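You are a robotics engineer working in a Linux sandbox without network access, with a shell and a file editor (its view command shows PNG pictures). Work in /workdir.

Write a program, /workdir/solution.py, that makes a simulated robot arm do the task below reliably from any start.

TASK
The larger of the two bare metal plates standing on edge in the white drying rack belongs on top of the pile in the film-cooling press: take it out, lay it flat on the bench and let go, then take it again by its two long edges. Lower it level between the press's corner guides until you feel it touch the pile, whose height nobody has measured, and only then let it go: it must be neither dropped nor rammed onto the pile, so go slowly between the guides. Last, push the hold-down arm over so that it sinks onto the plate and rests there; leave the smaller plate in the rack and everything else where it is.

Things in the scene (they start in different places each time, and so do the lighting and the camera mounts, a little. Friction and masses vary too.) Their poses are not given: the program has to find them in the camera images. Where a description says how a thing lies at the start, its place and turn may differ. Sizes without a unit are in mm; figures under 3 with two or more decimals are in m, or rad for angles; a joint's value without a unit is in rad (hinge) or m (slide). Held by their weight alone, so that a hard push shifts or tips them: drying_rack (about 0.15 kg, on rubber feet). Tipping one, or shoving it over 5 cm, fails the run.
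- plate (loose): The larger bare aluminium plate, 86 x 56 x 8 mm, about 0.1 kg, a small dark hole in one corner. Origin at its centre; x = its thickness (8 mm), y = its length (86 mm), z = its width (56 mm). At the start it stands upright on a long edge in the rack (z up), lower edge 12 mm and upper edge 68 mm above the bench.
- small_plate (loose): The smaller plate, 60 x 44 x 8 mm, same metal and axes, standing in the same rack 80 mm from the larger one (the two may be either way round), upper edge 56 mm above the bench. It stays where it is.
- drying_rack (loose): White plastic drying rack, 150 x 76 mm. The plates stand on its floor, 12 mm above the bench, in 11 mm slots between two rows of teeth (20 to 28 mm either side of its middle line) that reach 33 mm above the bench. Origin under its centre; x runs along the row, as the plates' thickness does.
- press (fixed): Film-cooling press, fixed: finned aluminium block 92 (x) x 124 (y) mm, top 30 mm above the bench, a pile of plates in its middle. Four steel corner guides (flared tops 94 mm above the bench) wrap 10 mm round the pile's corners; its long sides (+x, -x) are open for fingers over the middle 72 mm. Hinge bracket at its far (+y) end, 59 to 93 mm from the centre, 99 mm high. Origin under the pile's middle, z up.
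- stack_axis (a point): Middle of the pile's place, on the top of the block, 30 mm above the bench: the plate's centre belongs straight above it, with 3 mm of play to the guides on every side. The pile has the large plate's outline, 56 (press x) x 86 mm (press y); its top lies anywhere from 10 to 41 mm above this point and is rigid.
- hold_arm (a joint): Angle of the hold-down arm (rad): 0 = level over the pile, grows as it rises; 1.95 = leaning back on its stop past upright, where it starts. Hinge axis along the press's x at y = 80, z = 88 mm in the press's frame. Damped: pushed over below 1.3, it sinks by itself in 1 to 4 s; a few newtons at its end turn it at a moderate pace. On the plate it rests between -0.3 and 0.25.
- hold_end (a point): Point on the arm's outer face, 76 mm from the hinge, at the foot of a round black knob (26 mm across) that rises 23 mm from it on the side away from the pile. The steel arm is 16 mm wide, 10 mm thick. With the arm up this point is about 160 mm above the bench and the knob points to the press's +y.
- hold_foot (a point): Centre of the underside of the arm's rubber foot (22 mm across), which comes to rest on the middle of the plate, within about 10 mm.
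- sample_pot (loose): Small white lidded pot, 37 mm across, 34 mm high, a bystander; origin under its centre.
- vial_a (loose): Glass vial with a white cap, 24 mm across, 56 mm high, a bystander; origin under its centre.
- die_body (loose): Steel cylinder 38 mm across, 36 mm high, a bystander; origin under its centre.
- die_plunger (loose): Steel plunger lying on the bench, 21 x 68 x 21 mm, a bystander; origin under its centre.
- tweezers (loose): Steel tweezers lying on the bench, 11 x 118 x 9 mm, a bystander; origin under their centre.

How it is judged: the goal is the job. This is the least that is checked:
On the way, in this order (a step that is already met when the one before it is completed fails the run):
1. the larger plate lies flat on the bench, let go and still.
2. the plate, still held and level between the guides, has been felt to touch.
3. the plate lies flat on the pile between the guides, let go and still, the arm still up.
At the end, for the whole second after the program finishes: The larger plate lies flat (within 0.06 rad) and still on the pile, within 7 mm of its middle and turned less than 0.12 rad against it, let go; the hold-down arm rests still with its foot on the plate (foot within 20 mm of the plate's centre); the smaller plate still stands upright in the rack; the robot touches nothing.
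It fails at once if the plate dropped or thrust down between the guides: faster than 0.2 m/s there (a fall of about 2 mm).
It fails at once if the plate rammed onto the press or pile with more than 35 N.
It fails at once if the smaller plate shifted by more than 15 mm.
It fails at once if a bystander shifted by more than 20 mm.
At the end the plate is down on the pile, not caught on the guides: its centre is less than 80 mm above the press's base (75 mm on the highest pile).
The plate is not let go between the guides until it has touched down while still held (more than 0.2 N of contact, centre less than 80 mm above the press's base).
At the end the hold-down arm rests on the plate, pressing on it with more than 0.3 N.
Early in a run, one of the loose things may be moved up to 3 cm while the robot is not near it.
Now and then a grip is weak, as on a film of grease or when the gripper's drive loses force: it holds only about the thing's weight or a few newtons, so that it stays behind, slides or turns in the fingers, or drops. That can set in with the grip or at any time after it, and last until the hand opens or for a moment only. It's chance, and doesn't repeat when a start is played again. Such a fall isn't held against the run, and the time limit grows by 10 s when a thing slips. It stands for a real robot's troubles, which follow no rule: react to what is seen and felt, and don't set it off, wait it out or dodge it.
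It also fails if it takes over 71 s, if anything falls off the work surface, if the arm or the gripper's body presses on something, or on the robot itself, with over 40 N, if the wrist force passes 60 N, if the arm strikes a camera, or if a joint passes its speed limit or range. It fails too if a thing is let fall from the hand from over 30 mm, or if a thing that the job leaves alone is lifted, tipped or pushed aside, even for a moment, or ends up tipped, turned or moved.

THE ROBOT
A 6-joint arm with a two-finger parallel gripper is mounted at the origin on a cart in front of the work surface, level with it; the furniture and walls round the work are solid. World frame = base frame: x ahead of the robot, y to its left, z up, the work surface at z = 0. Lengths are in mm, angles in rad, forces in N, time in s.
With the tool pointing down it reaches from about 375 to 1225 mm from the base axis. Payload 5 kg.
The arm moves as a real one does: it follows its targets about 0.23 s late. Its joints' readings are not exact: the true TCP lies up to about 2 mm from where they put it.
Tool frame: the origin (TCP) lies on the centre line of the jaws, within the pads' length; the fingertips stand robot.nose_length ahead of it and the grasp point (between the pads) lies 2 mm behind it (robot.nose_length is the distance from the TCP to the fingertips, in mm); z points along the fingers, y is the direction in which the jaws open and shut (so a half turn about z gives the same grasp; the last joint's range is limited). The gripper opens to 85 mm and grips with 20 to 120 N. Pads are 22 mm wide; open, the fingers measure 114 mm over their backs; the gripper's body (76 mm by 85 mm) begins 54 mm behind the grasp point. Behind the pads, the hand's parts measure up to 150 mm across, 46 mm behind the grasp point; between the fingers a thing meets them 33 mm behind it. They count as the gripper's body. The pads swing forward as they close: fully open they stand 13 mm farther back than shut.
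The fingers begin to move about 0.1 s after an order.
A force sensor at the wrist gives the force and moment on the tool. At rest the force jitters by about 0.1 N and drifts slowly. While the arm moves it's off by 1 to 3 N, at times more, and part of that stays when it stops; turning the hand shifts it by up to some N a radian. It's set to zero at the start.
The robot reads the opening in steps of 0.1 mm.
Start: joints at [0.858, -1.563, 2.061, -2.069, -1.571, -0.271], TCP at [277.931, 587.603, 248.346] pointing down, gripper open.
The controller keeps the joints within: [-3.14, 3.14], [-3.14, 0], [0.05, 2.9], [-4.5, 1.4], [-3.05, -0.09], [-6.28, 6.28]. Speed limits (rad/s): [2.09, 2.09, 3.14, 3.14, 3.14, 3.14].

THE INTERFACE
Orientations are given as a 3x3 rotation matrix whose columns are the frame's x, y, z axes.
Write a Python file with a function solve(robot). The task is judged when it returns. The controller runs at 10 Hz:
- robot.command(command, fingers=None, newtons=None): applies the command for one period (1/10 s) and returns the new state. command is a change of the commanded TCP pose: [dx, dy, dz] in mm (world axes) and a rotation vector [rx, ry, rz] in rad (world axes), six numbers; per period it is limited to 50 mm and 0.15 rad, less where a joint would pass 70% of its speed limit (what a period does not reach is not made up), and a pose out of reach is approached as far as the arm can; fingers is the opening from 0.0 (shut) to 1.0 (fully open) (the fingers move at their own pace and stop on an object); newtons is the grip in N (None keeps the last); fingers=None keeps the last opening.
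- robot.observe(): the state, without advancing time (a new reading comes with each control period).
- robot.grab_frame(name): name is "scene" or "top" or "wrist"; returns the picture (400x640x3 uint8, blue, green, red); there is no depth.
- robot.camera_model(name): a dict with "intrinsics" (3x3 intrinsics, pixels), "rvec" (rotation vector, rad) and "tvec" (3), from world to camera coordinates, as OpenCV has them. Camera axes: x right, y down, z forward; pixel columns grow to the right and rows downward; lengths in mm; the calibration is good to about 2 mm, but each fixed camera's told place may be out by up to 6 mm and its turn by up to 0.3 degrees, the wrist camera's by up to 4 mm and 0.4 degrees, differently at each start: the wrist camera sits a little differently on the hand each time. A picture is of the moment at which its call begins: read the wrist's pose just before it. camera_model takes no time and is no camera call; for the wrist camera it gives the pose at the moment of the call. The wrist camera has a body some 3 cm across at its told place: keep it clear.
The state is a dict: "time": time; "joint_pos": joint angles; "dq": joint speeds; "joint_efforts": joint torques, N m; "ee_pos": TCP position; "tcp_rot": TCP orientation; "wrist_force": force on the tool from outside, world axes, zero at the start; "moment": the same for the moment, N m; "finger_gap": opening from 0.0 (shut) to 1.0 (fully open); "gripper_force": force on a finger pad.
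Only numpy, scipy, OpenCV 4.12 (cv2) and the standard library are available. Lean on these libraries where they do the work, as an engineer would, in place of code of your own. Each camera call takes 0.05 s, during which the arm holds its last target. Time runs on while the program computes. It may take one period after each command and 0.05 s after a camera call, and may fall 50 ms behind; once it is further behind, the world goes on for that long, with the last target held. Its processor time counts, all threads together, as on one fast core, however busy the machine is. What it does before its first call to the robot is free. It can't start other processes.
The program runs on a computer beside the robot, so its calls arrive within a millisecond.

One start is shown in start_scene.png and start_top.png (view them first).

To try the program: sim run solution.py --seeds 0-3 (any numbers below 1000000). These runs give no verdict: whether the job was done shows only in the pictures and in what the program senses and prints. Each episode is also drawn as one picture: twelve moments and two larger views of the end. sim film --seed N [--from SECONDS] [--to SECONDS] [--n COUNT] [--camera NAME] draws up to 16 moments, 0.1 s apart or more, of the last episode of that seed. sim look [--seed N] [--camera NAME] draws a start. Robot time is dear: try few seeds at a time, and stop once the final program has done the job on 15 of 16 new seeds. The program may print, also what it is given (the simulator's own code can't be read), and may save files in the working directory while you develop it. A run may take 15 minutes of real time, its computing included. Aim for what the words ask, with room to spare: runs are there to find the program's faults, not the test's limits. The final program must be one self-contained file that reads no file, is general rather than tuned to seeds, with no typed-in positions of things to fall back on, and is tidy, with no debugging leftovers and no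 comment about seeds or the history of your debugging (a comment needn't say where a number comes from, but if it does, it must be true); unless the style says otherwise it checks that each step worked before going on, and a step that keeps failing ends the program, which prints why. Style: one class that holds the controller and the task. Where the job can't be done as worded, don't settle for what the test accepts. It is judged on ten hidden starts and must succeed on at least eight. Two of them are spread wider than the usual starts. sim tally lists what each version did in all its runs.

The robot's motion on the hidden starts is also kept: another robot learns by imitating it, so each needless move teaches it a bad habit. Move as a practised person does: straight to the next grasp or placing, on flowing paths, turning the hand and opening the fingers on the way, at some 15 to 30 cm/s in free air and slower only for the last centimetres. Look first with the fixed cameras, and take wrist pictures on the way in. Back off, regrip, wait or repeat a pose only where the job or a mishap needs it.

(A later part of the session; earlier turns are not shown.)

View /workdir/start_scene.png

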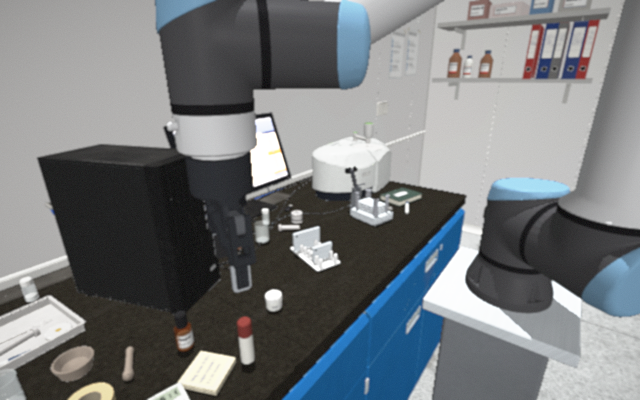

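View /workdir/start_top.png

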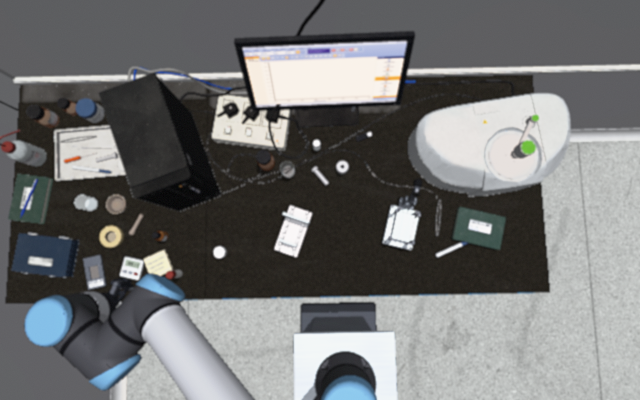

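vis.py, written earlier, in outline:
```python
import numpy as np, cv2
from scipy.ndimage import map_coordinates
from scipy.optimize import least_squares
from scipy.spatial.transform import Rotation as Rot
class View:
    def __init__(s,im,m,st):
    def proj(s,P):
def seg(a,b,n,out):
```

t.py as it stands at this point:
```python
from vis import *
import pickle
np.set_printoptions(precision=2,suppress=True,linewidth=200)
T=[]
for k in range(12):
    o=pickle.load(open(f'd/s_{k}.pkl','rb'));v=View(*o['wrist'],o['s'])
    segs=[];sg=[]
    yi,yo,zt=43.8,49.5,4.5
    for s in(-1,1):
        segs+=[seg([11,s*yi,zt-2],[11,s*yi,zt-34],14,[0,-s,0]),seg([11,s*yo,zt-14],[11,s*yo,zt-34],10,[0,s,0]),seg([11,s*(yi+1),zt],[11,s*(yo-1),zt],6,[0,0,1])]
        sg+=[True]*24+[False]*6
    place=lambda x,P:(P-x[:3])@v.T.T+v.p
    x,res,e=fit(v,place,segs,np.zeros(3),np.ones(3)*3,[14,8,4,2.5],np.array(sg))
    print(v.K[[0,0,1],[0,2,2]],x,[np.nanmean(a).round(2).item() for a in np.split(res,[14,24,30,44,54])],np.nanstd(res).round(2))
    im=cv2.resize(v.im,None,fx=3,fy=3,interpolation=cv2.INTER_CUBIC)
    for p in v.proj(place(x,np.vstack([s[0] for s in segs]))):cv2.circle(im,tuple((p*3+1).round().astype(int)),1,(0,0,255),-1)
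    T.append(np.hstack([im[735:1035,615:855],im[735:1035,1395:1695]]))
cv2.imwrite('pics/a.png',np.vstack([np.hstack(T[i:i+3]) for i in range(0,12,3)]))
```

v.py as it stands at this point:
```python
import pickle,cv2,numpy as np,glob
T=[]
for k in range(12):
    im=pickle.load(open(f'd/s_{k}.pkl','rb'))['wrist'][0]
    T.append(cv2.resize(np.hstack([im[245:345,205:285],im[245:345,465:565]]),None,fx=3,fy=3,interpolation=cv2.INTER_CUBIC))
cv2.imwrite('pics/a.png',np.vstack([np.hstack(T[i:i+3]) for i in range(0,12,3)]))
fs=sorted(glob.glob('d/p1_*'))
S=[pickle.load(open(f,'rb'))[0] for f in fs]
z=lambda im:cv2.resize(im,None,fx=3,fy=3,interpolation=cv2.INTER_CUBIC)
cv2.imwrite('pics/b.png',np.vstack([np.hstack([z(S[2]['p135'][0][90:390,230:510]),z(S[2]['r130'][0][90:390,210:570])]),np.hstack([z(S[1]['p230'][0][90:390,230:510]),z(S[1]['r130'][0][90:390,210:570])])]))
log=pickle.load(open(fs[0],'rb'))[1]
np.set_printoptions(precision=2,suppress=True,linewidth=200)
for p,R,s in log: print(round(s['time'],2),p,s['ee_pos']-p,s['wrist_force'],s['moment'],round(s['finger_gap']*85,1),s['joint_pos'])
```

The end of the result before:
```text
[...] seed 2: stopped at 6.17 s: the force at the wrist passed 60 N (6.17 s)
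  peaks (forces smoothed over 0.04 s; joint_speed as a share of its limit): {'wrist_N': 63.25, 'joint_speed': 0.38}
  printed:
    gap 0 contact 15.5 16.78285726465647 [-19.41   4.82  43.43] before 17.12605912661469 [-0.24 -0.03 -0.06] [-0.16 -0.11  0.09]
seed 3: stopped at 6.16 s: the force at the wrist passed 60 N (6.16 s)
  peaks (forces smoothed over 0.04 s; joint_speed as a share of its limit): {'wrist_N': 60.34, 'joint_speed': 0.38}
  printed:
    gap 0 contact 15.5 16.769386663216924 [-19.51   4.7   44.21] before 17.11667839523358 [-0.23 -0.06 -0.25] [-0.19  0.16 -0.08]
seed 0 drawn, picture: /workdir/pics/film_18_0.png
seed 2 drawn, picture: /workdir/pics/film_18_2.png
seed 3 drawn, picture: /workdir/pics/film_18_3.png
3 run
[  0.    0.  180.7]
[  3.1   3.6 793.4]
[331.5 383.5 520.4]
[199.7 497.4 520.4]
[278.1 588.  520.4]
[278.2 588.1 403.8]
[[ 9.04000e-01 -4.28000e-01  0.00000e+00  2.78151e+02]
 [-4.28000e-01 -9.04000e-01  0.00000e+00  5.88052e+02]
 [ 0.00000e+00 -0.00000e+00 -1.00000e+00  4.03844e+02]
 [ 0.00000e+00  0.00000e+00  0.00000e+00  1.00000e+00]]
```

```bash
cd /workdir; cat > t.py <<'E'
from vis import *
import pickle
np.set_printoptions(precision=2,suppress=True,linewidth=200)
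V=[]
for k in range(12):
    o=pickle.load(open(f'd/s_{k}.pkl','rb'));V.append(View(*o['wrist'],o['s']))
def mk(g):
    xh,yi,yo,zt=g;segs=[];sg=[]
    for s in(-1,1):
        segs+=[seg([xh,s*yi,zt-2],[xh,s*yi,zt-30],14,[0,-s,0]),seg([xh,s*yo,zt-14],[xh,s*yo,zt-30],10,[0,s,0]),seg([xh,s*(yi+1),zt],[xh,s*(yo-1),zt],6,[0,0,1])]
        sg+=[True]*24+[False]*6
    return segs,np.array(sg)
def pl(v):return lambda x,P:(Rot.from_rotvec(x[3:]/140).apply(P)-x[:3])@v.T.T+v.p
g=np.array([11,43.8,49.3,-2])
for it in range(3):
    segs,sg=mk(g);X=[];E=[]
    for v in V:
        x,res,e=fit(v,pl(v),segs,np.zeros(6),np.array([3,3,3,.5,.5,.5]),[14,8,4,2.5],sg);X.append(x);E.append(e)
        if it==2:print(x,[np.nanmean(a).round(2).item() for a in np.split(res,[14,24,30,44,54])],np.nanstd(res).round(2))
    def f(z):
        segs,_=mk(z[:4]);P,O,D=(np.vstack(a) for a in zip(*segs));r=[]
        for v,x,e in zip(V,z[4:].reshape(-1,6),E):
            uv=v.proj(pl(v)(x,P));t=v.proj(pl(v)(x,P+D))-uv;n=t[:,::-1]*[1,-1];n/=np.linalg.norm(n,axis=1)[:,None]
            r+=[((uv-e)*n).sum(1),x/[3,3,3,.5,.5,.5]*.3]
        return np.concatenate(r)
    z=least_squares(f,np.r_[g,np.ravel(X)],loss='soft_l1',f_scale=.4).x;g=z[:4];print(g,z[4:].reshape(-1,6).mean(0),z[4:].reshape(-1,6).std(0))
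E
python3 t.py
```

```text
[14.13 41.61 46.58 -8.52] [-0.02  0.45  0.02  0.22 -0.23 -0.17] [1.62 1.35 1.83 0.42 0.32 0.76]
[14.44 41.43 46.37 -9.38] [-0.03  0.49  0.04  0.18 -0.13  0.2 ] [1.71 1.35 2.06 0.44 0.39 1.44]
[ 1.38 -0.68  0.12  0.92 -0.71 -0.7 ] [-0.02, -0.02, 0.01, -0.07, -0.1, -0.03] 0.12
[ 2.17 -0.07 -1.42 -0.21 -0.46  0.43] [-0.05, -0.06, -0.02, -0.14, -0.2, -0.0] 0.13
[-1.25  0.16  3.12  0.53 -0.15  1.64] [0.14, 0.21, -0.06, -0.27, -0.2, 1.9] 0.9
[ 0.77  3.02 -0.11  0.36 -0.19 -0.84] [0.02, 0.02, 0.01, -0.01, -0.01, -0.04] 0.11
[-1.48  0.55 -3.29  0.68  0.03 -1.02] [0.13, 0.24, -0.02, 0.01, 0.01, 0.39] 0.33
[-3.24 -0.42 -1.94  0.05  0.05  0.08] [0.02, 0.03, -0.01, -0.06, 0.03, 0.6] 0.5
[-0.65 -0.66  2.02  0.36 -0.12 -0.56] [0.01, 0.01, 0.01, -0.05, -0.07, 0.37] 0.33
[-0.83  1.42  1.43 -0.12 -0.21 -0.09] [-0.0, 0.07, -0.01, -0.23, -0.11, 8.32] 2.33
[ 0.26  1.76  0.05 -0.39  0.04  0.16] [0.02, 0.04, -0.01, -0.27, -0.02, 9.01] 2.47
[ 1.55  2.89 -2.66  0.62 -0.24 -0.95] [-0.02, -0.03, 0.01, -0.04, -0.04, -0.07] 0.1
[-0.75 -0.99  0.53  0.05  0.49 -0.59] [0.19, 0.3, -0.02, -0.05, -0.03, 0.42] 0.36
[ 2.47 -0.56 -2.2  -0.36 -1.02 -0.1 ] [-0.11, -0.13, 0.0, -0.18, -0.24, -0.03] 0.14
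[ 14.81  41.19  46.11 -10.2 ] [-0.01  0.57  0.16  0.24 -0.22  0.54] [1.64 1.31 2.65 0.37 0.35 1.88]
```

```bash
cd /workdir; cat base.py > probe3.py; cat >> probe3.py <<'E'
import pickle
def solve(robot):
    a=Arm(robot);sh={}
    im,m,_=a.shot('top');sh['start']=a.shot();p=find(im,m,(124,92),30.)
    c=np.array([p[1],p[2],0]);ey=np.array([np.cos(p[3]),np.sin(p[3]),0])
    a.move([400,250,250],down(1.6),1.6)
    for i,(yaw,z,off,side,T) in enumerate([(1.57,215,40,0,1.8),(2.3,215,40,60,1),(3.14,215,60,-60,1.2),(3.14,130,0,0,1.),(3.14,130,90,0,.8),(3.14,330,0,0,1.2),(4.0,215,40,0,1.2),(4.7,215,40,0,1.)]):
        R=down(p[3]+yaw)
        a.move(c+[0,0,z]+R[:,0]*(off if i==4 else -off)+R[:,1]*side,R,T);a.wait(5);sh[i]=a.shot()
    pickle.dump((sh,p),open(f'd/p3_{int(p[1])}.pkl','wb'))
E
sim run probe3.py --seeds 0,2; cat > v.py <<'E'
import pickle,cv2,numpy as np,glob
S=pickle.load(open(sorted(glob.glob('d/p3_*'))[0],'rb'))[0]
cv2.imwrite('pics/a.png',np.vstack([np.hstack([S[k+j][0] for k in range(2)]) for j in range(0,8,2)]))
E
python3 v.py
```

View /workdir/pics/a.png

```text
seed 0: ran (16.69 s, 0.09 s of it while the program computed)
  peaks (forces smoothed over 0.04 s; joint_speed as a share of its limit): {'wrist_N': 0.89, 'joint_speed': 0.36}
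seed 2: ran (16.68 s, 0.08 s of it while the program computed)
  peaks (forces smoothed over 0.04 s; joint_speed as a share of its limit): {'wrist_N': 0.97, 'joint_speed': 0.4}
seed 0 drawn, picture: /workdir/pics/film_20_0.png
seed 2 drawn, picture: /workdir/pics/film_20_2.png
2 run
```

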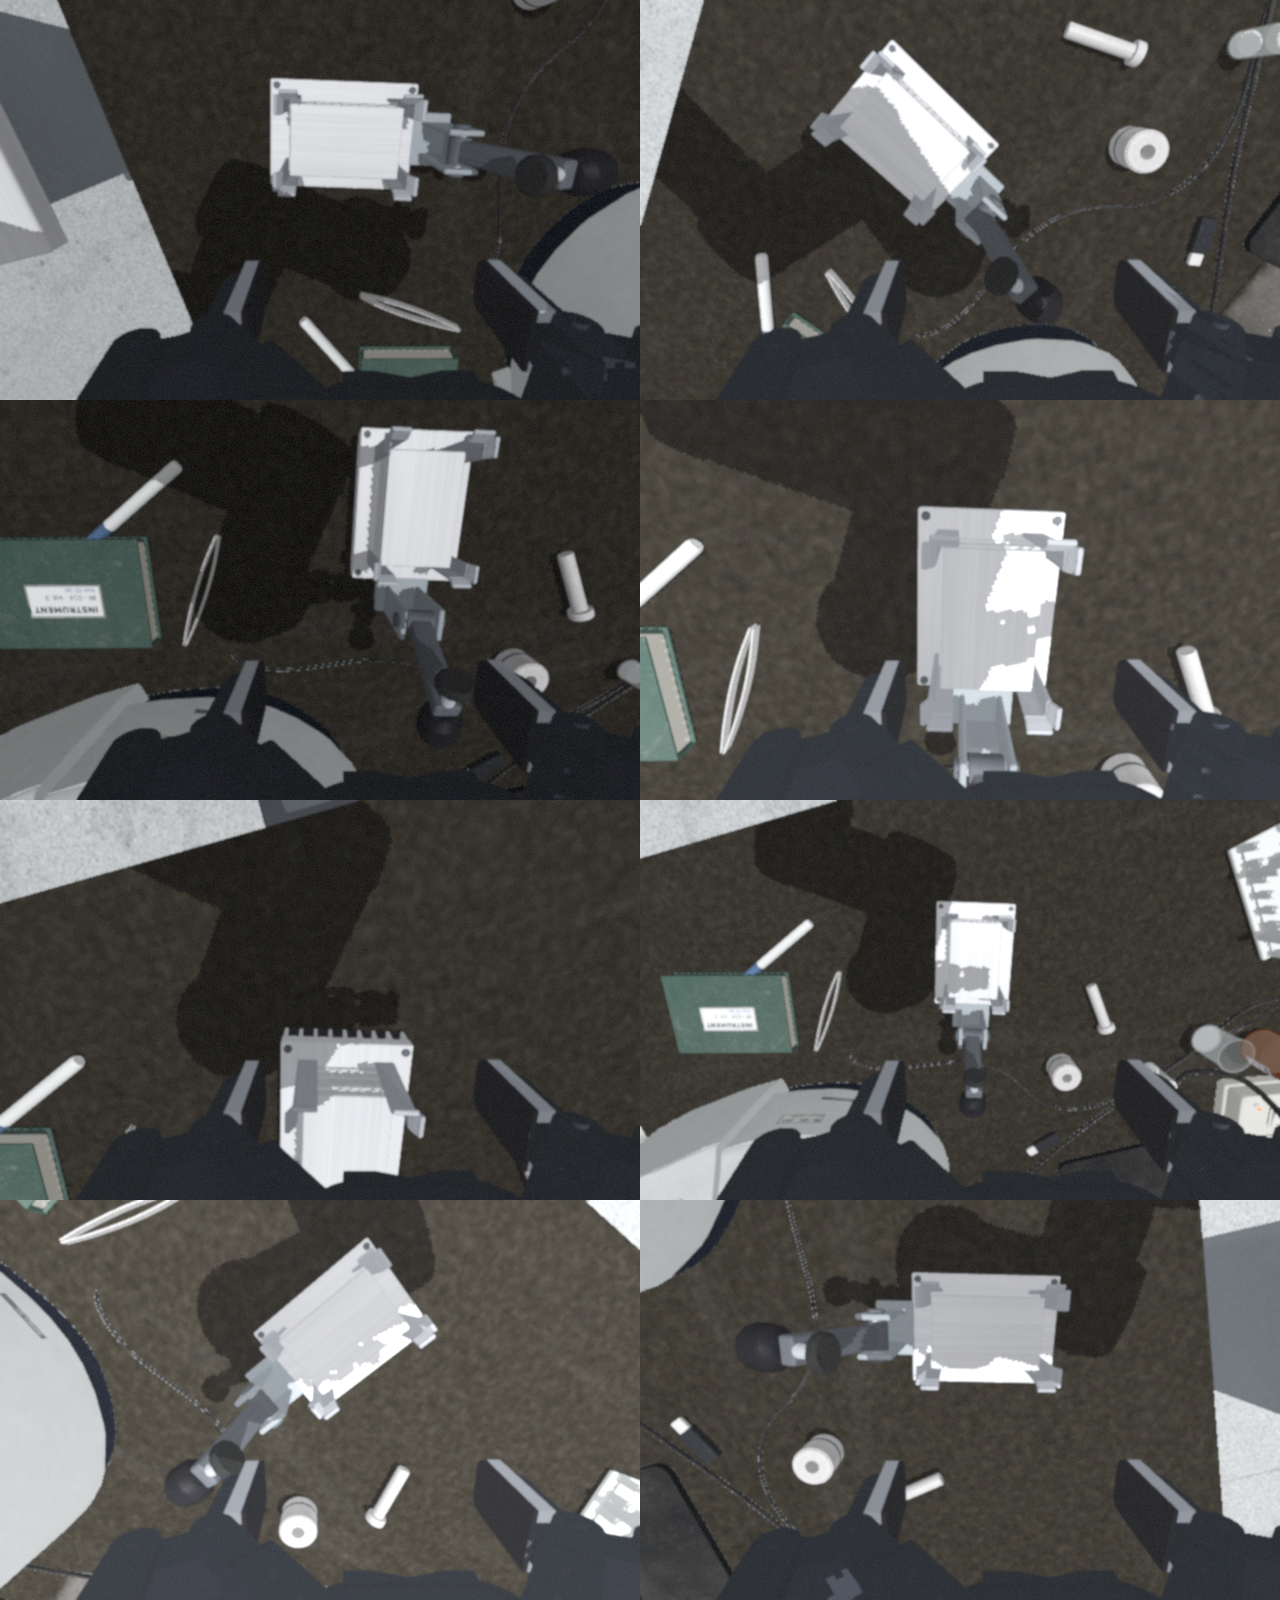

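```bash
cd /workdir; cat > t2.py <<'E'
from vis import *
import pickle,glob
np.set_printoptions(precision=2,suppress=True,linewidth=200)
def place(x,P):return Rot.from_euler('z',x[3]/100).apply(P)+x[:3]
segs=[seg([-42,-62,30],[42,-62,30],24,[0,-1,0]),seg([-46,-58,30],[-46,58,30],30,[-1,0,0]),seg([46,-58,30],[46,58,30],30,[1,0,0]),seg([-44,62,30],[-34,62,30],4,[0,1,0]),seg([44,62,30],[34,62,30],4,[0,1,0])]
P,O,D=(np.vstack(a) for a in zip(*segs))
pads=[];sg=[]
for f in sorted(glob.glob('d/p3_*')):
    S,p=pickle.load(open(f,'rb'));V=[];E=[];T=[]
    for i in range(8):
        if i==4:continue
        v=View(*S[i]);x,res,e=fit(v,place,segs,np.array([p[1],p[2],0,(p[3]-np.pi/2)*100]),np.array([10,10,5,10]),[14,8,4,2.5])
        print(i,x,np.nanmedian(abs(res)).round(2),(abs(res)<1).mean().round(2));V.append(v);E.append((e,abs(res)<1))
    def fn(z,free):
        r=[]
        for v,(e,ok) in zip(V,E):
            def pr(W):
                L=(W-v.p)@v.T; L=Rot.from_rotvec(z[7:10]/140).apply(L-[72,-18.6,-126.4])+[72,-18.6,-126.4]-z[4:7]
                q=(L@v.T.T+v.p-v.c)@v.R.T;q=q[:,:2]/q[:,2:];q=q*(1+z[10]/100+z[13]/100*(q**2).sum(1,keepdims=True))
                return q*v.K[0,0]+v.K[:2,2]+z[11:13]
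            uv=pr(place(z,P));t=pr(place(z,P+D))-uv;n=t[:,::-1]*[1,-1];n/=np.linalg.norm(n,axis=1)[:,None]
            n*=np.sign(((pr(place(z,P+O))-uv)*n).sum(1))[:,None]
            r.append((((uv-e)*n).sum(1)+z[14])[ok])
        return np.r_[np.concatenate(r),z[2]*10,z[10:14]*free]
    for free in(100,.1):
        o=least_squares(fn,np.r_[x,np.zeros(11)],args=(free,),loss='soft_l1',f_scale=.3);print(o.x,o.fun.std())
    pickle.dump((o.x,S['start']),open(f.replace('p3','cal'),'wb'))
E
python3 t2.py
```

```text
0 [ 472.9  -115.92    3.36 -186.97] 0.06 0.86
1 [ 474.4  -114.32    4.08 -186.85] 0.07 0.79
2 [ 474.92 -114.38    3.19 -187.16] 0.15 0.76
3 [ 473.58 -113.26    2.59 -187.06] 0.11 0.91
5 [ 473.79 -114.27    7.   -187.13] 0.08 0.89
6 [ 473.56 -112.52    5.18 -187.1 ] 0.1 0.76
7 [ 472.17 -112.28    3.73 -187.02] 0.13 0.8
[ 472.36 -114.05   -0.   -186.28    0.35   -2.85   -0.11    0.64   -0.67    1.07   -0.      0.     -0.     -0.      0.7 ] 0.19488793887369474
[ 472.35 -114.05   -0.   -186.28    0.31   -2.77    1.45    0.97   -0.47    1.12   -0.54    1.01    0.06   -0.13    0.73] 0.18813806092209334
0 [ 474.87 -178.13    2.73 -182.85] 0.08 0.86
1 [ 476.31 -175.48    2.26 -182.93] 0.08 0.82
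2 [ 476.82 -174.67    2.17 -183.1 ] 0.11 0.86
3 [ 475.4  -174.62    0.57 -182.96] 0.1 0.9
5 [ 475.42 -174.      6.17 -183.13] 0.06 0.93
6 [ 473.93 -172.39    1.88 -183.07] 0.08 0.78
7 [ 471.79 -172.57    1.61 -183.05] 0.1 0.82
[ 473.12 -175.45   -0.   -181.72    1.94   -1.54   -1.56   -0.51   -0.2     1.77    0.      0.      0.      0.      0.63] 0.18960356787371183
[ 473.13 -175.47   -0.   -181.72    1.97   -1.54   -2.76    0.01   -0.52    1.88    0.38    1.4    -0.45    0.73    0.63] 0.17961010205416592
```

```bash
cd /workdir; rm pics/look_*; for s in $(seq 100 147); do sim look --seed $s --camera top; done > looks.txt; cat > v.py <<'E'
import cv2,numpy as np
fs=[l.split()[-1] for l in open('looks.txt')]
T=[cv2.imread(f)[110:300,170:480] for f in fs]
cv2.imwrite('pics/a.png',np.vstack([np.hstack(T[i:i+6]) for i in range(0,48,6)]))
E
python3 v.py
```

View /workdir/pics/a.png

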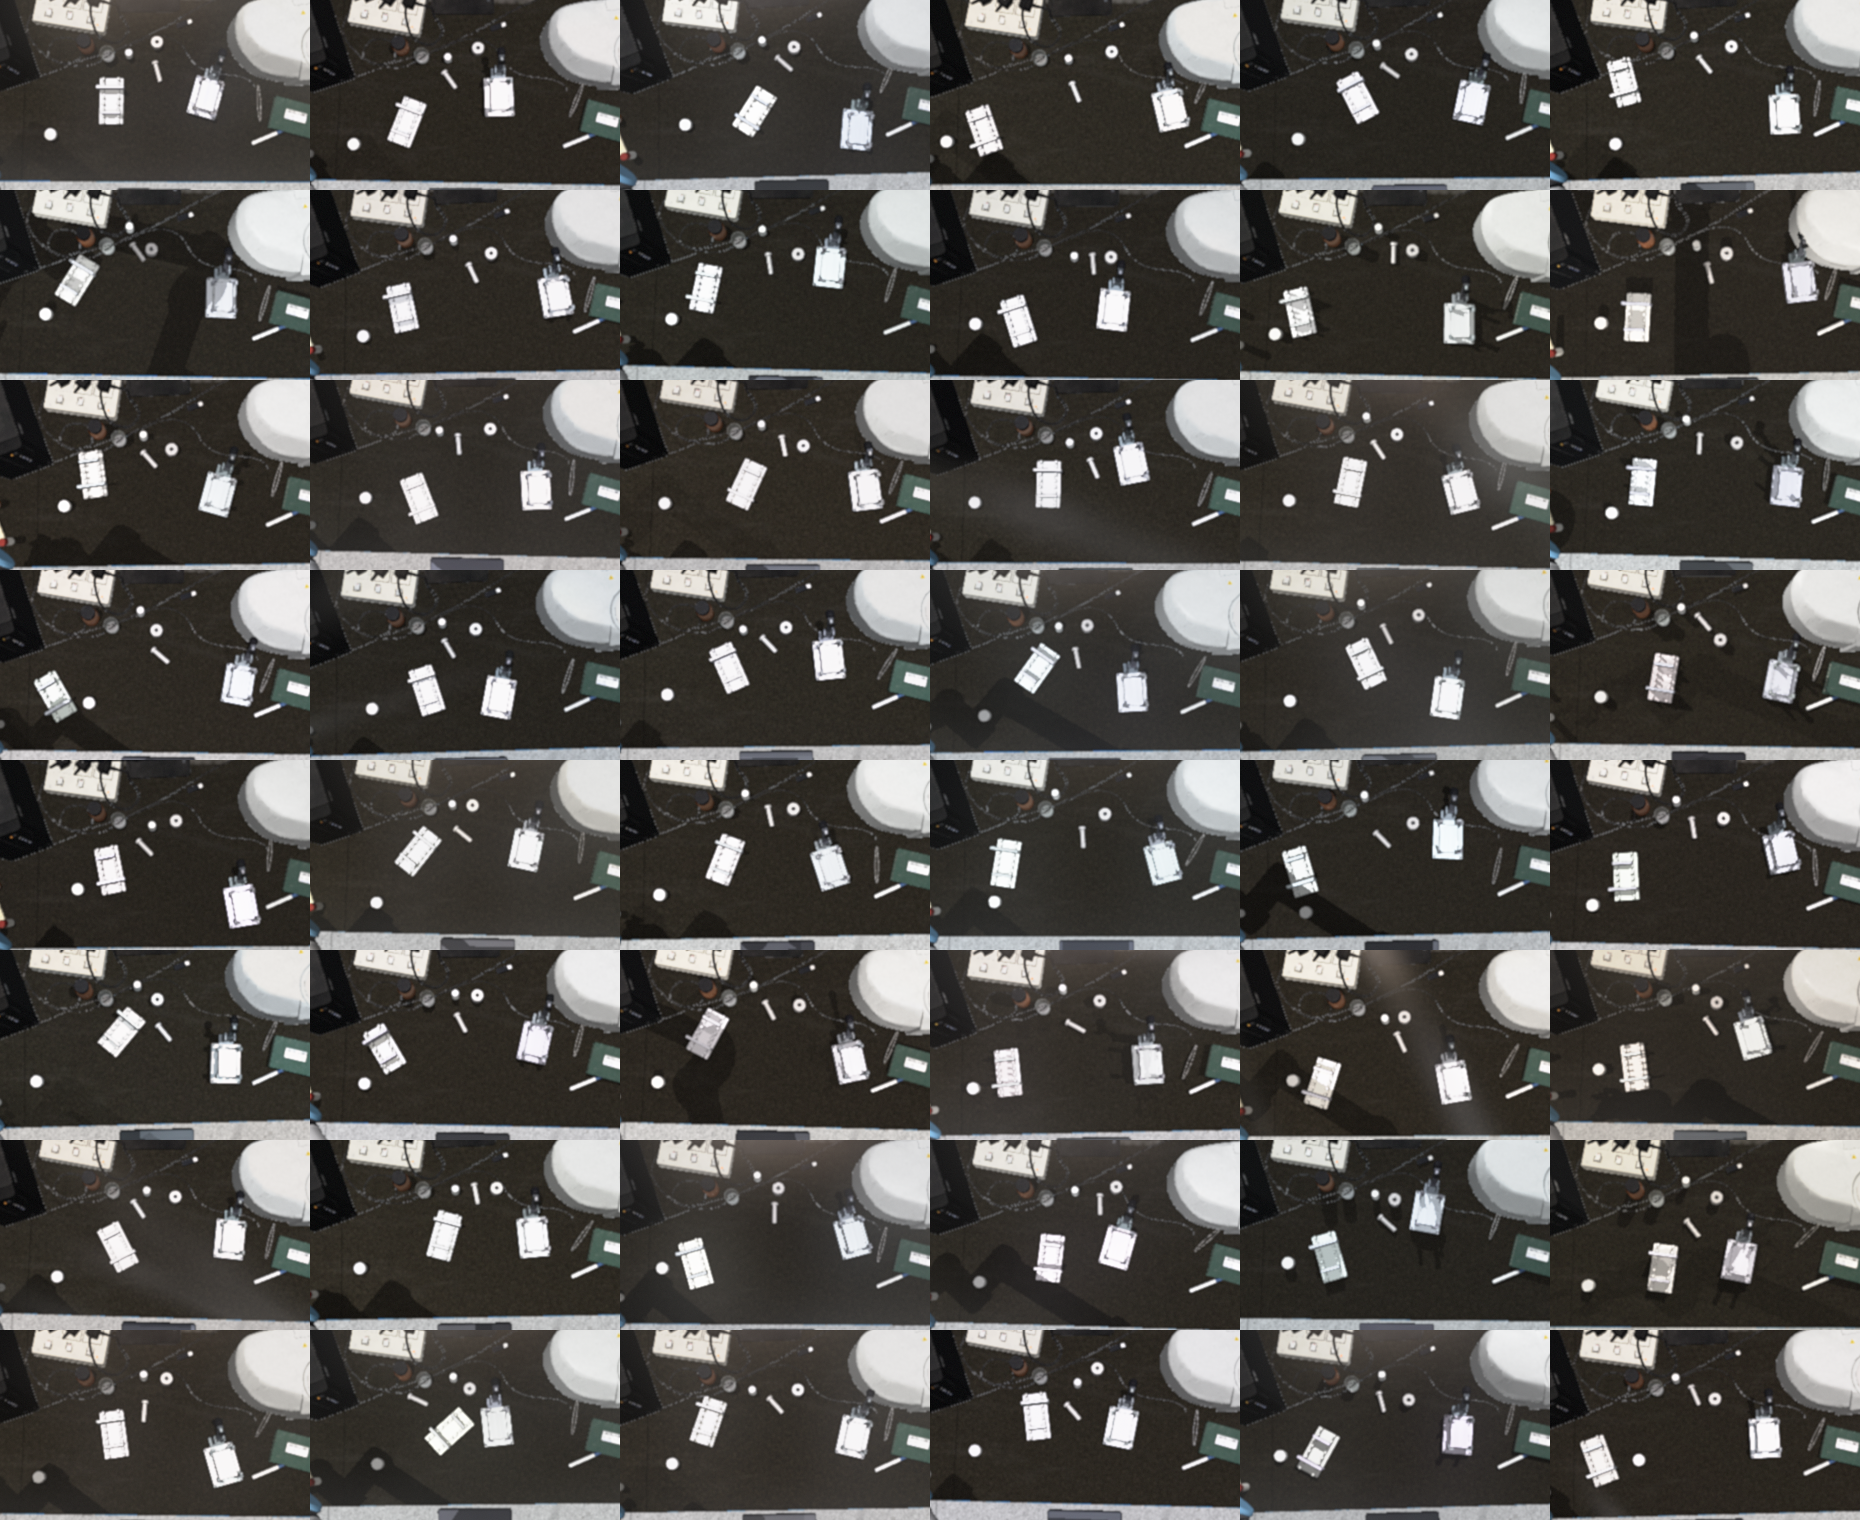

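```bash
cd /workdir; cat > solution.py <<'E'
"""Move the larger plate from the drying rack onto the press's pile and lower the hold-down arm.

Lengths are in mm, angles in rad, forces in N and times in s.
"""
from itertools import combinations, product
from types import SimpleNamespace

import cv2
import numpy as np
from scipy.ndimage import map_coordinates
from scipy.optimize import least_squares
from scipy.spatial.transform import Rotation

PERIOD = 0.1
FULL_GAP = 85.0
UP = np.array([0.0, 0.0, 1.0])

PLATE = np.array([86.0, 56.0, 8.0])     # length, width, thickness
RACK = np.array([150.0, 76.0, 12.0])
BLOCK = np.array([124.0, 92.0, 30.0])   # the press's frame here has x pointing at the hinge
GUIDE_TOP = 94.0
PILE_TOP = (40.0, 71.0)                 # lowest and highest, above the bench

FACE_DEPTH = 16.0       # how far the fingertips reach down over the standing plate
TIP_HEIGHT = 1.8        # fingertips above the underside of the flat plate
LEAN = 0.85             # the hand's tilt when laying the plate down
EDGE_BLOOM = 0.6        # pixels by which a bright thing looks larger than it is


class PlateJob:
    """Controller, vision and task steps.

    The commanded pose (x, y, z, yaw, tilt, gap) is a sum of smooth strokes that may overlap in
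    time, which rounds the corners and lets corrections be blended in on the way.
    """

    def __init__(self, robot):
        self.robot = robot
        self.state = robot.observe()
        rot = np.asarray(self.state["tcp_rot"])
        self.pose = np.r_[self.state["ee_pos"], np.arctan2(rot[1, 0], rot[0, 0]), 0.0, FULL_GAP]
        self.goal = self.pose.copy()
        self.strokes = []
        self.newtons = 40.0
        self.mount = np.zeros(3)    # error of the wrist camera's told place, tool frame
        self.rack = self.press = None

    # ---------------------------------------------------------------- geometry

    @staticmethod
    def heading(yaw):
        return np.array([np.cos(yaw), np.sin(yaw), 0.0])

    @staticmethod
    def hand_rot(yaw, tilt=0.0):
        """Tool pointing down with its x axis at `yaw`, then tilted about that axis."""
        return Rotation.from_euler("ZX", [yaw, np.pi + tilt]).as_matrix()

    @staticmethod
    def place(pose, points):
        """Points of a thing at (x, y, z, yaw) in world coordinates."""
        c, s = np.cos(pose[3]), np.sin(pose[3])
        return np.asarray(points) @ np.array([[c, s, 0], [-s, c, 0], [0, 0, 1]]) + pose[:3]

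    @staticmethod
    def nearest_yaw(yaw, wanted):
        """The half-turn equivalent of `yaw` that is closest to `wanted`."""
        return yaw + np.pi * np.round((wanted - yaw) / np.pi)

    @staticmethod
    def corners(size, centre=(0, 0, 0)):
        return np.array(list(product((-0.5, 0.5), repeat=3))) * size + centre

    def nose(self, gap):
        """Distance from the TCP to the fingertips, which swing back as the jaws open."""
        link, shut = 57.0, 5.5
        swing = np.sqrt(link**2 - shut**2) - np.sqrt(link**2 - (gap / 2 - shut)**2)
        return self.robot.nose_length - swing

    # ---------------------------------------------------------------- motion

    @property
    def gap(self):
        return self.state["finger_gap"] * FULL_GAP

    @property
    def force(self):
        return np.asarray(self.state["wrist_force"], float)

    def send(self, pose):
        turn = self.hand_rot(*pose[3:5]) @ self.hand_rot(*self.pose[3:5]).T
        step = np.r_[pose[:3] - self.pose[:3], Rotation.from_matrix(turn).as_rotvec()]
        self.state = self.robot.command(step, fingers=float(np.clip(pose[5] / FULL_GAP, 0, 1)),
                                        newtons=self.newtons)
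        self.pose = pose

    def aim(self, seconds, xy=None, z=None, yaw=None, tilt=None, gap=None):
        """Start a stroke lasting at least `seconds`; returns its duration."""
        goal = self.goal.copy()
        for index, value in zip((slice(0, 2), 2, 3, 4, 5), (xy, z, yaw, tilt, gap)):
            if value is not None:
                goal[index] = value
        change = goal - self.goal
        seconds = max(seconds, np.linalg.norm(change[:3]) / 200, np.linalg.norm(change[3:5]) / 0.85)
        self.strokes.append(SimpleNamespace(change=change, age=0.0, seconds=seconds))
        self.goal = goal
        return seconds

    def tick(self):
        pose = self.goal.copy()
        for stroke in self.strokes:
            stroke.age += PERIOD
            u = min(stroke.age / stroke.seconds, 1.0)
            pose -= stroke.change * (1 - u * u * (3 - 2 * u))
        self.strokes = [s for s in self.strokes if s.age < s.seconds - 1e-6]
        self.send(pose)

    def run(self, seconds):
        for _ in range(round(seconds / PERIOD)):
            self.tick()

    def arrive(self, within=1.0):
        """Finish all strokes and let the arm catch up with them."""
        while self.strokes:
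            self.tick()
        for _ in range(12):
            if np.linalg.norm(self.state["ee_pos"] - self.pose[:3]) < within:
                return
            self.tick()
        raise RuntimeError("the arm does not reach its target")

    def feel_down(self, lowest, speed, newtons=1.5):
        """Creep down until something pushes back; returns whether it did."""
        readings = [self.force[2]]
        while self.state["ee_pos"][2] > lowest:
            self.goal[2] -= speed * PERIOD
            self.tick()
            if self.force[2] - np.median(readings[-8:]) > newtons:
                self.goal[2] = self.state["ee_pos"][2]
                self.tick()
                return True
            readings.append(self.force[2])
        return False

    def close_on(self, width, newtons):
        """Shut the fingers; returns whether they stopped on something of that width."""
        self.newtons = newtons
        self.aim(PERIOD, gap=0.0)
        self.run(0.2)
        for _ in range(10):
            before = self.gap
            self.tick()
            if before - self.gap < 0.3:
                break
        return self.holds(width)

    def holds(self, width):
        return abs(self.gap - width) < 3.0

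    # ---------------------------------------------------------------- vision

    def look(self, name="wrist"):
        """A grey picture together with the poses of the camera and the hand."""
        state, model = self.robot.observe(), self.robot.camera_model(name)
        grey = cv2.cvtColor(self.robot.grab_frame(name), cv2.COLOR_BGR2GRAY).astype(np.float32)
        rot = Rotation.from_rotvec(np.ravel(model["rvec"])).as_matrix()
        view = SimpleNamespace(grey=cv2.GaussianBlur(grey, (0, 0), 0.7),
                               matrix=np.asarray(model["intrinsics"]) @ rot,
                               eye=-rot.T @ np.ravel(model["tvec"]),
                               tcp=np.array(state["ee_pos"]), rot=np.array(state["tcp_rot"]))
        if name == "wrist":
            view.eye += view.rot @ self.mount
        return view

    @staticmethod
    def project(view, points):
        q = (points - view.eye) @ view.matrix.T
        return q[..., :2] / np.maximum(q[..., 2:], 1.0)

    @staticmethod
    def sample(image, pixels):
        return map_coordinates(image, [pixels[..., 1], pixels[..., 0]], order=1, mode="nearest")

    def overhead(self, view, centre, reach, z, cell):
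        """The picture laid on the plane at height z: its grid and brightness (0 bench, 1 bright)."""
        steps = np.arange(-reach, reach + cell, cell)
        grid = np.stack(np.broadcast_arrays(centre[0] + steps[None], centre[1] + steps[:, None], z), -1)
        pixels = self.project(view, grid).astype(np.float32)
        grey = cv2.remap(view.grey, pixels, None, cv2.INTER_LINEAR)
        bench = np.percentile(grey[grey > 0], 30) if grey.any() else 0.0
        return grid, np.clip((grey - bench - 20) / 60, 0, 1).astype(np.float32)

    def find_rectangle(self, view, size, centre, reach, yaws, cell=4.0):
        """Best match for a bright box on the dark bench: its pose and a score up to 1."""
        grid, bright = self.overhead(view, centre, reach, size[2], cell)
        half = np.ceil((np.hypot(*size[:2]) / 2 + 14) / cell)
        x, y = np.meshgrid(*[np.arange(-half, half + 1) * cell] * 2)
        best, pose = -1.0, None
        for yaw in yaws:
            c, s = np.cos(yaw), np.sin(yaw)
            out = np.maximum(abs(x * c + y * s) - size[0] / 2, abs(y * c - x * s) - size[1] / 2)
            body, rim, ring = out < 0, abs(out + 7) < 7, abs(out - 7) < 7
            kernel = (body / body.sum() + rim / rim.sum()) / 2 - ring / ring.sum()
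            match = cv2.filter2D(bright, -1, kernel.astype(np.float32), borderType=cv2.BORDER_CONSTANT)
            _, score, _, (col, row) = cv2.minMaxLoc(match)
            if score > best:
                best, pose = score, np.r_[grid[row, col, :2], 0.0, yaw]
        return pose, best

    @staticmethod
    def edge(start, end, outward, spacing=2.5):
        """Samples along an edge, as rows of (point, direction along it, outward direction)."""
        start, end = np.asarray(start, float), np.asarray(end, float)
        length = np.linalg.norm(end - start)
        count = max(int(length / spacing), 3)
        points = start + (np.arange(count)[:, None] + 0.5) / count * (end - start)
        return np.stack(np.broadcast_arrays(points, (end - start) / length, outward), 1)

    def outline(self, size, centre, eye):
        """Edge samples of a box's silhouette as seen from `eye` (both in the thing's frame)."""
        signs, edges = self.corners(2.0), []
        for a, b in combinations(signs, 2):
            normals = np.diag((a + b) / 2)[a == b]
            start, end = centre + a * size / 2, centre + b * size / 2
            if len(normals) == 2 and np.prod(normals @ (eye - start)) < 0:
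                edges.append(self.edge(start, end, normals.sum(0)))
        return np.vstack(edges)

    def cover(self, view, solids, margin=3):
        """Mask of the pixels that the convex hulls of these point sets hide."""
        mask = np.zeros(view.grey.shape, np.uint8)
        for points in solids:
            hull = cv2.convexHull(self.project(view, points).round().astype(np.int32))
            cv2.fillConvexPoly(mask, hull, 1)
        return cv2.dilate(mask, np.ones((2 * margin + 1,) * 2, np.uint8))

    def hand_solids(self, view):
        """Boxes round the pads, the finger links and the palm."""
        tip, solids = self.nose(self.gap), [self.corners([80, 160, 20], [0, 0, -68])]
        for side in (-1, 1):
            solids.append(self.corners([24, 10, 44], [0, side * (self.gap / 2 + 4), tip - 25]))
            solids.append(np.vstack([self.corners([30, 20, 1], [0, side * (self.gap / 2 + 11), tip - 28]),
                                     self.corners([42, 70, 1], [0, side * 45, -58])]))
        return [points @ view.rot.T + view.tcp for points in solids]

    def visible(self, view, points, solids):
        pixels = self.project(view, points)
        inside = ((pixels > 3) & (pixels < np.array(view.grey.shape[::-1]) - 4)).all(1)
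        return inside & (self.sample(self.cover(view, solids), pixels) == 0)

    def fit_edges(self, view, edges, to_world, start, spread, reaches, either=False):
        """Fit the parameters of `to_world` so that the edges lie on bright-to-dark steps.

        `spread` is the expected error of `start`, `reaches` are the search distances in pixels,
        and edges marked in `either` may step both ways. Returns parameters and inlier marks.
        """
        points, along, outward = edges.transpose(1, 0, 2)
        fitted = start = np.array(start, float)
        spread = np.asarray(spread, float)
        for reach in reaches:
            pixels = self.project(view, to_world(fitted, points))
            normal = (self.project(view, to_world(fitted, points + along)) - pixels)[:, ::-1] * [1, -1]
            normal /= np.linalg.norm(normal, axis=1, keepdims=True)
            away = self.project(view, to_world(fitted, points + outward)) - pixels
            normal *= np.sign((away * normal).sum(1, keepdims=True))
            offsets = np.arange(-reach - 1, reach + 1.1, 0.25)
            profile = self.sample(view.grey, pixels[:, None] + offsets[:, None] * normal[:, None])
            inner, outer, offsets = profile[:, :-8], profile[:, 8:], offsets[4:-4]
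            step = np.where(np.reshape(either, (-1, 1)), abs(inner - outer), inner - outer)
            peak = (step / (outer + 20)).argmax(1)
            step = step * (abs(offsets - offsets[peak, None]) < 2)
            found = step.max(1) > 8
            weight = np.clip(step - 0.6 * step.max(1, keepdims=True), 0, None) + 1e-9
            shift = (weight * offsets).sum(1) / weight.sum(1) - EDGE_BLOOM
            seen = pixels + normal * shift[:, None]

            def misfit(values):
                return ((self.project(view, to_world(values, points)) - seen) * normal).sum(1)

            fitted = least_squares(lambda v: np.r_[misfit(v)[found], 0.3 * (v - start) / spread], fitted,
                                   x_scale=spread, loss="cauchy", f_scale=max(0.4, reach / 6),
                                   max_nfev=10, xtol=1e-4, ftol=1e-3).x
        return fitted, found & (abs(misfit(fitted)) < 1.0)

    def calibrate(self):
        """Correct the wrist camera's place from the grey sides of the open fingers' pads."""
        view, x, inner, outer, tip = self.look(), 11.2, 44.0, 48.8, -3.0
        sides, tips = [], []
        for s in (-1, 1):
            sides.append(self.edge([x, s * inner, tip - 2], [x, s * inner, tip - 30], [0, -s, 0], 2))
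            sides.append(self.edge([x, s * outer, tip - 14], [x, s * outer, tip - 30], [0, s, 0], 2))
            tips.append(self.edge([x, s * (inner + 0.5), tip], [x, s * (outer - 0.5), tip], UP, 0.7))
        edges = np.vstack(sides + tips)
        error, good = self.fit_edges(view, edges, lambda e, p: (p - e) @ view.rot.T + view.tcp, np.zeros(3),
                                     [3, 3, 3], (14, 7, 3), either=edges[:, 2, 2] > 0)
        print("mount", error.round(2), good.mean().round(2))
        if good.mean() > 0.5 and abs(error).max() < 7:
            self.mount = error

    def survey(self):
        """Find the rack and the press in the top picture, which is returned."""
        view, yaws = self.look("top"), np.radians(np.arange(-90, 90, 7.5))
        self.rack, rack_score = self.find_rectangle(view, RACK, (550, 0), 480, yaws, 5.0)
        self.press, press_score = self.find_rectangle(view, BLOCK, (550, 0), 480, yaws, 5.0)
        print("rack", self.rack.round(2), round(rack_score, 2), "press", self.press.round(2), round(press_score, 2))
        if min(rack_score, press_score) < 0.5:
            raise RuntimeError("the top camera does not show the rack and the press")
        return view

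    def free_spot(self, view):
        """Where to set the plate's lower edge, and the hand's yaw there."""
        cell = 4.0
        grid, bright = self.overhead(view, (550, 0), 480, 10.0, cell)
        room = cell * cv2.distanceTransform((bright < 0.15).astype(np.uint8), cv2.DIST_L2, 5)
        spots = grid[::3, ::3].reshape(-1, 3) * [1, 1, 0]
        radius = np.linalg.norm(spots, axis=1)
        spots = spots[(radius > 385) & (radius < 580) & (spots[:, 0] > 0) & (abs(spots[:, 1]) < 300)]
        carry = sum(np.linalg.norm(spots - thing[:3], axis=1) for thing in (self.rack, self.press))
        press = self.place(self.press, np.outer([-20, 40, 110], [1, 0, 0]))
        options = []
        for yaw in np.radians(np.arange(160, 216, 9)):
            line = spots[:, None] + np.outer(np.arange(0, 331, 30), self.heading(yaw - np.pi / 2))
            low = self.sample(room, (line[:, :6, :2] - grid[0, 0, :2]) / cell) - [55, 55, 55, 50, 45, 45]
            tall = np.linalg.norm(line[:, :, None] - press, axis=-1).min((1, 2)) - 135
            margin = np.minimum(low.min(1), tall)
            cost = (carry + 0.5 * spots[:, 0] + 60 * abs(yaw - np.pi - self.press[3])
                    - 8 * np.minimum(margin, 35) - 40 * np.minimum(margin, 10))
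            cost[np.linalg.norm(line, axis=-1).min(1) < 375] = np.inf
            best = cost.argmin()
            options.append((cost[best], margin[best], yaw, spots[best]))
        _, margin, yaw, spot = min(options, key=lambda option: option[0])
        print("spot", spot, round(yaw, 2), round(margin))
        if margin < -10:
            raise RuntimeError("there is no free place on the bench to lay the plate")
        return spot, yaw

    def see_standing_plate(self, slot=None):
        """The larger plate's slot (along the rack) and pose (x along its length), or None."""
        view = self.look()
        hand, size = self.hand_solids(view), PLATE[[2, 0, 1]]
        if slot is None:
            rack, score = self.find_rectangle(view, RACK, self.rack, 130,
                                              self.rack[3] + np.linspace(-0.24, 0.24, 9), 3.0)
            if score < 0.5:
                return None
            self.rack = rack
        eye = Rotation.from_euler("z", -self.rack[3]).apply(view.eye - self.rack[:3])
        base = self.outline(RACK - [0, 0, 2], RACK * UP / 2 + UP, eye)
        base = base[self.visible(view, self.place(self.rack, base[:, 0]), hand)]
        if len(base) < 30:
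            return None
        self.rack, good = self.fit_edges(view, base, self.place, self.rack, [5, 5, 1, 0.05], (8, 4, 2))
        behind = [self.place(self.rack, self.corners(RACK, RACK * UP / 2)),
                  self.place(self.rack, self.corners([148, 56, 33], [0, 0, 16.5]))]
        if slot is None:
            scores = {}
            for x in range(-60, 61, 20):
                ends = self.place(self.rack, list(product([x - 1.5, x, x + 1.5], [-40, -37, 37, 40], [68])))
                ends = ends[self.visible(view, ends, behind + hand)]
                scores[x] = np.percentile(self.sample(view.grey, self.project(view, ends)), 25) if len(ends) else 0
            slot = max(scores, key=scores.get)
            print("slots", {k: round(float(v)) for k, v in scores.items()})
        centre = np.array([slot, 0, RACK[2] + size[2] / 2])
        start = np.r_[self.place(self.rack, centre), self.rack[3]]
        edges = self.outline(size, np.zeros(3), eye - centre)
        edges = edges[self.visible(view, self.place(start, edges[:, 0]), behind + hand)]
        if len(edges) < 8:
            return None
        plate, found = self.fit_edges(view, edges, self.place, start, [2, 2, 0.5, 0.003], (8, 4, 2))
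        print("rack", self.rack.round(2), good.mean().round(2), "plate", plate.round(2), len(found), found.mean().round(2))
        if found.mean() < 0.4:
            return None
        return slot, plate + [0, 0, 0, np.pi / 2]

    def see_flat_plate(self, near, reach):
        """Pose of the plate lying on the bench near a pose, or None."""
        view = self.look()
        plate, score = self.find_rectangle(view, PLATE, near, reach, near[3] + np.linspace(-0.3, 0.3, 7), 2.5)
        eye = Rotation.from_euler("z", -plate[3]).apply(view.eye - plate[:3])
        edges = self.outline(PLATE, PLATE * UP / 2, eye)
        edges = edges[self.visible(view, self.place(plate, edges[:, 0]), self.hand_solids(view))]
        plate, good = self.fit_edges(view, edges, self.place, plate, [5, 5, 1, 0.1], (10, 5, 2.5))
        print("flat", plate.round(2), round(score, 2), len(good), good.mean().round(2), "expected", near.round(2))
        return plate if good.mean() > 0.5 else None

    def see_held_plate(self):
        """The flat-held plate's centre in the tool frame and its pitch there."""
        view = self.look()
        start = np.r_[0, 0, self.nose(PLATE[1]) + TIP_HEIGHT - PLATE[2] / 2, 0]

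        def to_world(pose, points):
            return (Rotation.from_euler("y", pose[3]).apply(points) + pose[:3]) @ view.rot.T + view.tcp

        edges = self.outline(PLATE, np.zeros(3), (view.eye - view.tcp) @ view.rot - start[:3])
        edges = edges[self.visible(view, to_world(start, edges[:, 0]), self.hand_solids(view))]
        pose, good = self.fit_edges(view, edges, to_world, start, [3, 1, 2, 0.05], (12, 6, 2.5))
        print("held", (pose - start).round(3), len(good), good.mean().round(2))
        return pose

    def see_press(self, held):
        """Refine the press's pose from the outline of its block."""
        view = self.look()
        hidden = self.hand_solids(view) + [self.corners(PLATE + 2, held[:3]) @ view.rot.T + view.tcp]
        for sx, sy in product((-1, 1), repeat=2):
            hidden.append(self.place(self.press, self.corners([20, 20, 64], [sx * 44, sy * 29, 62])))
        x, y, z = BLOCK / [2, 2, 1]
        edges = np.vstack([self.edge([-x, 2 - y, z], [-x, y - 2, z], [-1, 0, 0])]
                          + [self.edge([2 - x, s * y, z], [x - 2, s * y, z], [0, s, 0]) for s in (-1, 1)])
        edges = edges[self.visible(view, self.place(self.press, edges[:, 0]), hidden)]
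        if len(edges) < 20:
            return False
        press, good = self.fit_edges(view, edges, self.place, self.press, [10, 10, 1, 0.1], (22, 10, 5, 2.5))
        print("press", press.round(3), len(good), good.mean().round(2), view.tcp.round())
        if good.mean() > 0.6:
            self.press = press
        return good.mean() > 0.6

    # ---------------------------------------------------------------- task

    def take_from_rack(self):
        yaw = self.nearest_yaw(self.rack[3] + np.pi / 2, np.pi / 2)
        front = self.place(self.rack, [-75, 0, 0])
        seconds = self.aim(1.0, xy=front[:2], z=190, yaw=yaw, gap=FULL_GAP)
        self.run(seconds - 0.3)
        slot, plate = self.see_standing_plate()
        self.aim(0.9, xy=plate[:2], z=110, yaw=self.nearest_yaw(plate[3], yaw), gap=40)
        self.run(0.8)
        slot, plate = self.see_standing_plate(slot)
        self.aim(0.4, xy=plate[:2], yaw=self.nearest_yaw(plate[3], yaw))
        self.aim(0.8, z=RACK[2] + PLATE[1] - FACE_DEPTH + self.nose(PLATE[2]), gap=30)
        self.arrive(3.0)
        print("closed", self.close_on(PLATE[2], 40), self.gap, self.state["gripper_force"], self.force)
        self.look()

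    def lay_flat(self, spot, yaw):
        side = self.heading(yaw - np.pi / 2)
        axis = side * np.sin(LEAN) + UP * np.cos(LEAN)       # from the fingertips back along the hand
        across = UP * np.sin(LEAN) - side * np.cos(LEAN)     # from the lower finger to the upper one

        def tcp(lower_tip, gap):
            return lower_tip + across * gap / 2 + axis * self.nose(gap)

        start = tcp(spot + axis * (PLATE[1] - FACE_DEPTH), PLATE[2])
        self.aim(0.7, z=self.goal[2] + 65)
        self.run(0.6)
        seconds = self.aim(1.2, xy=start[:2], yaw=yaw, tilt=-LEAN)
        self.run(0.5)
        self.look()
        self.run(seconds - 1.0)
        self.look()
        self.aim(1.1, z=start[2] + 3)
        self.arrive(2.0)
        touched = self.feel_down(start[2] - 3, 3.0)
        print("edge down", touched, self.state["ee_pos"][2] - start[2])
        self.look()
        for reach, height, gap, seconds, lead in ((50, 9.5, 40, 0.7, 0.5), (68, 9.5, 70, 0.6, 0.6)):
            target = tcp(spot + side * reach + UP * height, gap)
            self.aim(seconds, xy=target[:2], z=target[2], gap=gap)
            self.run(lead)
        return np.r_[spot + side * PLATE[1] / 2, yaw]

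    def take_by_edges(self, plate):
        self.aim(0.6, z=self.goal[2] + 15, gap=76)
        self.run(0.2)
        seconds = self.aim(1.0, xy=plate[:2], tilt=0.0)
        self.run(seconds - 0.2)
        plate = self.see_flat_plate(plate, 80)
        self.aim(0.4, xy=plate[:2], yaw=plate[3])
        self.run(0.1)
        self.aim(0.8, z=self.nose(PLATE[1]) + TIP_HEIGHT, gap=70)
        self.arrive(1.0)
        print("closed", self.close_on(PLATE[1], 20), self.gap, self.state["gripper_force"], self.force)
        self.see_held_plate()

    def put_on_pile(self):
        below = self.nose(PLATE[1]) + TIP_HEIGHT
        self.aim(0.8, z=GUIDE_TOP + 18 + below)
        self.run(0.5)
        held = self.see_held_plate()
        seconds = self.aim(1.2, xy=self.press[:2], yaw=self.press[3] + np.pi)
        for _ in range(round(seconds / 0.2) + 1):
            self.run(0.2)
            self.look()
        self.see_press(held)
        for _ in range(2):
            rot = self.hand_rot(self.press[3] + np.pi)
            self.aim(0.4, xy=(self.press[:3] - rot @ held[:3])[:2], yaw=self.press[3] + np.pi)
            self.run(0.4)
            self.see_press(held)
        self.aim(1.5, z=PILE_TOP[1] + 2 + below)
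        self.arrive(1.0)
        self.see_press(held)
        touched = self.feel_down(PILE_TOP[0] - 3 + below, 1.5)
        print("pile", touched, self.state["ee_pos"][2] - below, self.force)
        self.look()
        self.aim(0.3, gap=68)
        self.run(0.5)

    def lower_arm(self):
        def over(x):
            return self.place(self.press, [x, 0, 0])[:2]

        seconds = self.aim(1.0, z=200 + self.nose(0))
        self.run(seconds - 0.4)
        self.look()
        self.aim(1.0, xy=over(158), gap=0.0)
        self.run(0.8)
        self.aim(0.6, z=143 + self.nose(0))
        self.run(0.5)
        self.aim(1.4, xy=over(84))
        self.run(1.4)
        self.aim(0.6, z=self.goal[2] + 30)
        for _ in range(8):
            self.run(0.4)
            self.look()

    def perform(self):
        top = self.survey()
        self.calibrate()
        self.take_from_rack()
        plate = self.lay_flat(*self.free_spot(top))
        self.take_by_edges(plate)
        self.put_on_pile()
        self.lower_arm()


def solve(robot):
    try:
        PlateJob(robot).perform()
    except RuntimeError as reason:
        print(f"Stopped: {reason}.")
E
cat > wrap.txt <<'E'

import pickle as _pk, os as _os
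_solve=solve
class _Rec:
    def __init__(s,r):
        s.r=r;s.nose_length=r.nose_length;s.log=[];s.frames=[];s.name=None
    def observe(s):return s.r.observe()
    def camera_model(s,n):return s.r.camera_model(n)
    def grab_frame(s,n):
        st,m=s.r.observe(),s.r.camera_model(n);im=s.r.grab_frame(n);s.frames.append((n,im,m,st))
        if s.name is None:
            s.name='r_%d'%int(abs(np.ravel(m['tvec'])[0]*1000));print('LOG',s.name);s.f=open(f'd/{s.name}.pkl','wb')
        _pk.dump(('f',s.frames[-1]),s.f);s.f.flush()
        return im
    def command(s,c,fingers=None,newtons=None):
        st=s.r.command(c,fingers=fingers,newtons=newtons);_pk.dump(('c',(np.array(c),fingers,st)),s.f);s.f.flush();return st
def solve(robot):
    np.set_printoptions(suppress=True,precision=3)
    _solve(_Rec(robot))
E
cat > dev.sh <<'E'
cat solution.py wrap.txt ${2:-/dev/null} > dev.py; sim run dev.py --seeds $1
E
cat > rl.py <<'E'
import pickle,numpy as np,cv2,sys
np.set_printoptions(precision=2,suppress=True,linewidth=200)
def load(n):
    f=open(f'd/{n}.pkl','rb');F=[];C=[]
    while 1:
        try:k,v=pickle.load(f)
        except Exception:return F,C
        (F if k=='f' else C).append(v)
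if __name__=='__main__':
    F,C=load(sys.argv[1])
    if sys.argv[2]=='log':
        p=F[0][3]['ee_pos'].copy()
        for c,g,s in C:
            p=p+c[:3]
            if float(sys.argv[3])<=s['time']<=float(sys.argv[4]):print('%.2f'%s['time'],s['ee_pos'],p-s['ee_pos'],'F',s['wrist_force'],'gap %.1f/%.1f gf %.1f'%(s['finger_gap']*85,g*85,s['gripper_force']))
    else:
        T=[]
        for i,(n,im,m,s) in enumerate(F):
            if float(sys.argv[3])<=s['time']<=float(sys.argv[4]):
                im=im.copy();cv2.putText(im,'%d %.2f'%(i,s['time']),(5,20),0,.7,(0,255,255),2);T.append(im)
        T+=[T[0]*0]*(-len(T)%3)
        cv2.imwrite('pics/a.png',np.vstack([np.hstack(T[i:i+3]) for i in range(0,len(T),3)]))
E
python3 - <<'E'
from solution import *
for t in(-.85,):print(PlateJob.hand_rot(np.pi,t).round(2))
E
```

```text
[[-1.    0.    0.  ]
 [ 0.    0.66  0.75]
 [-0.    0.75 -0.66]]
```

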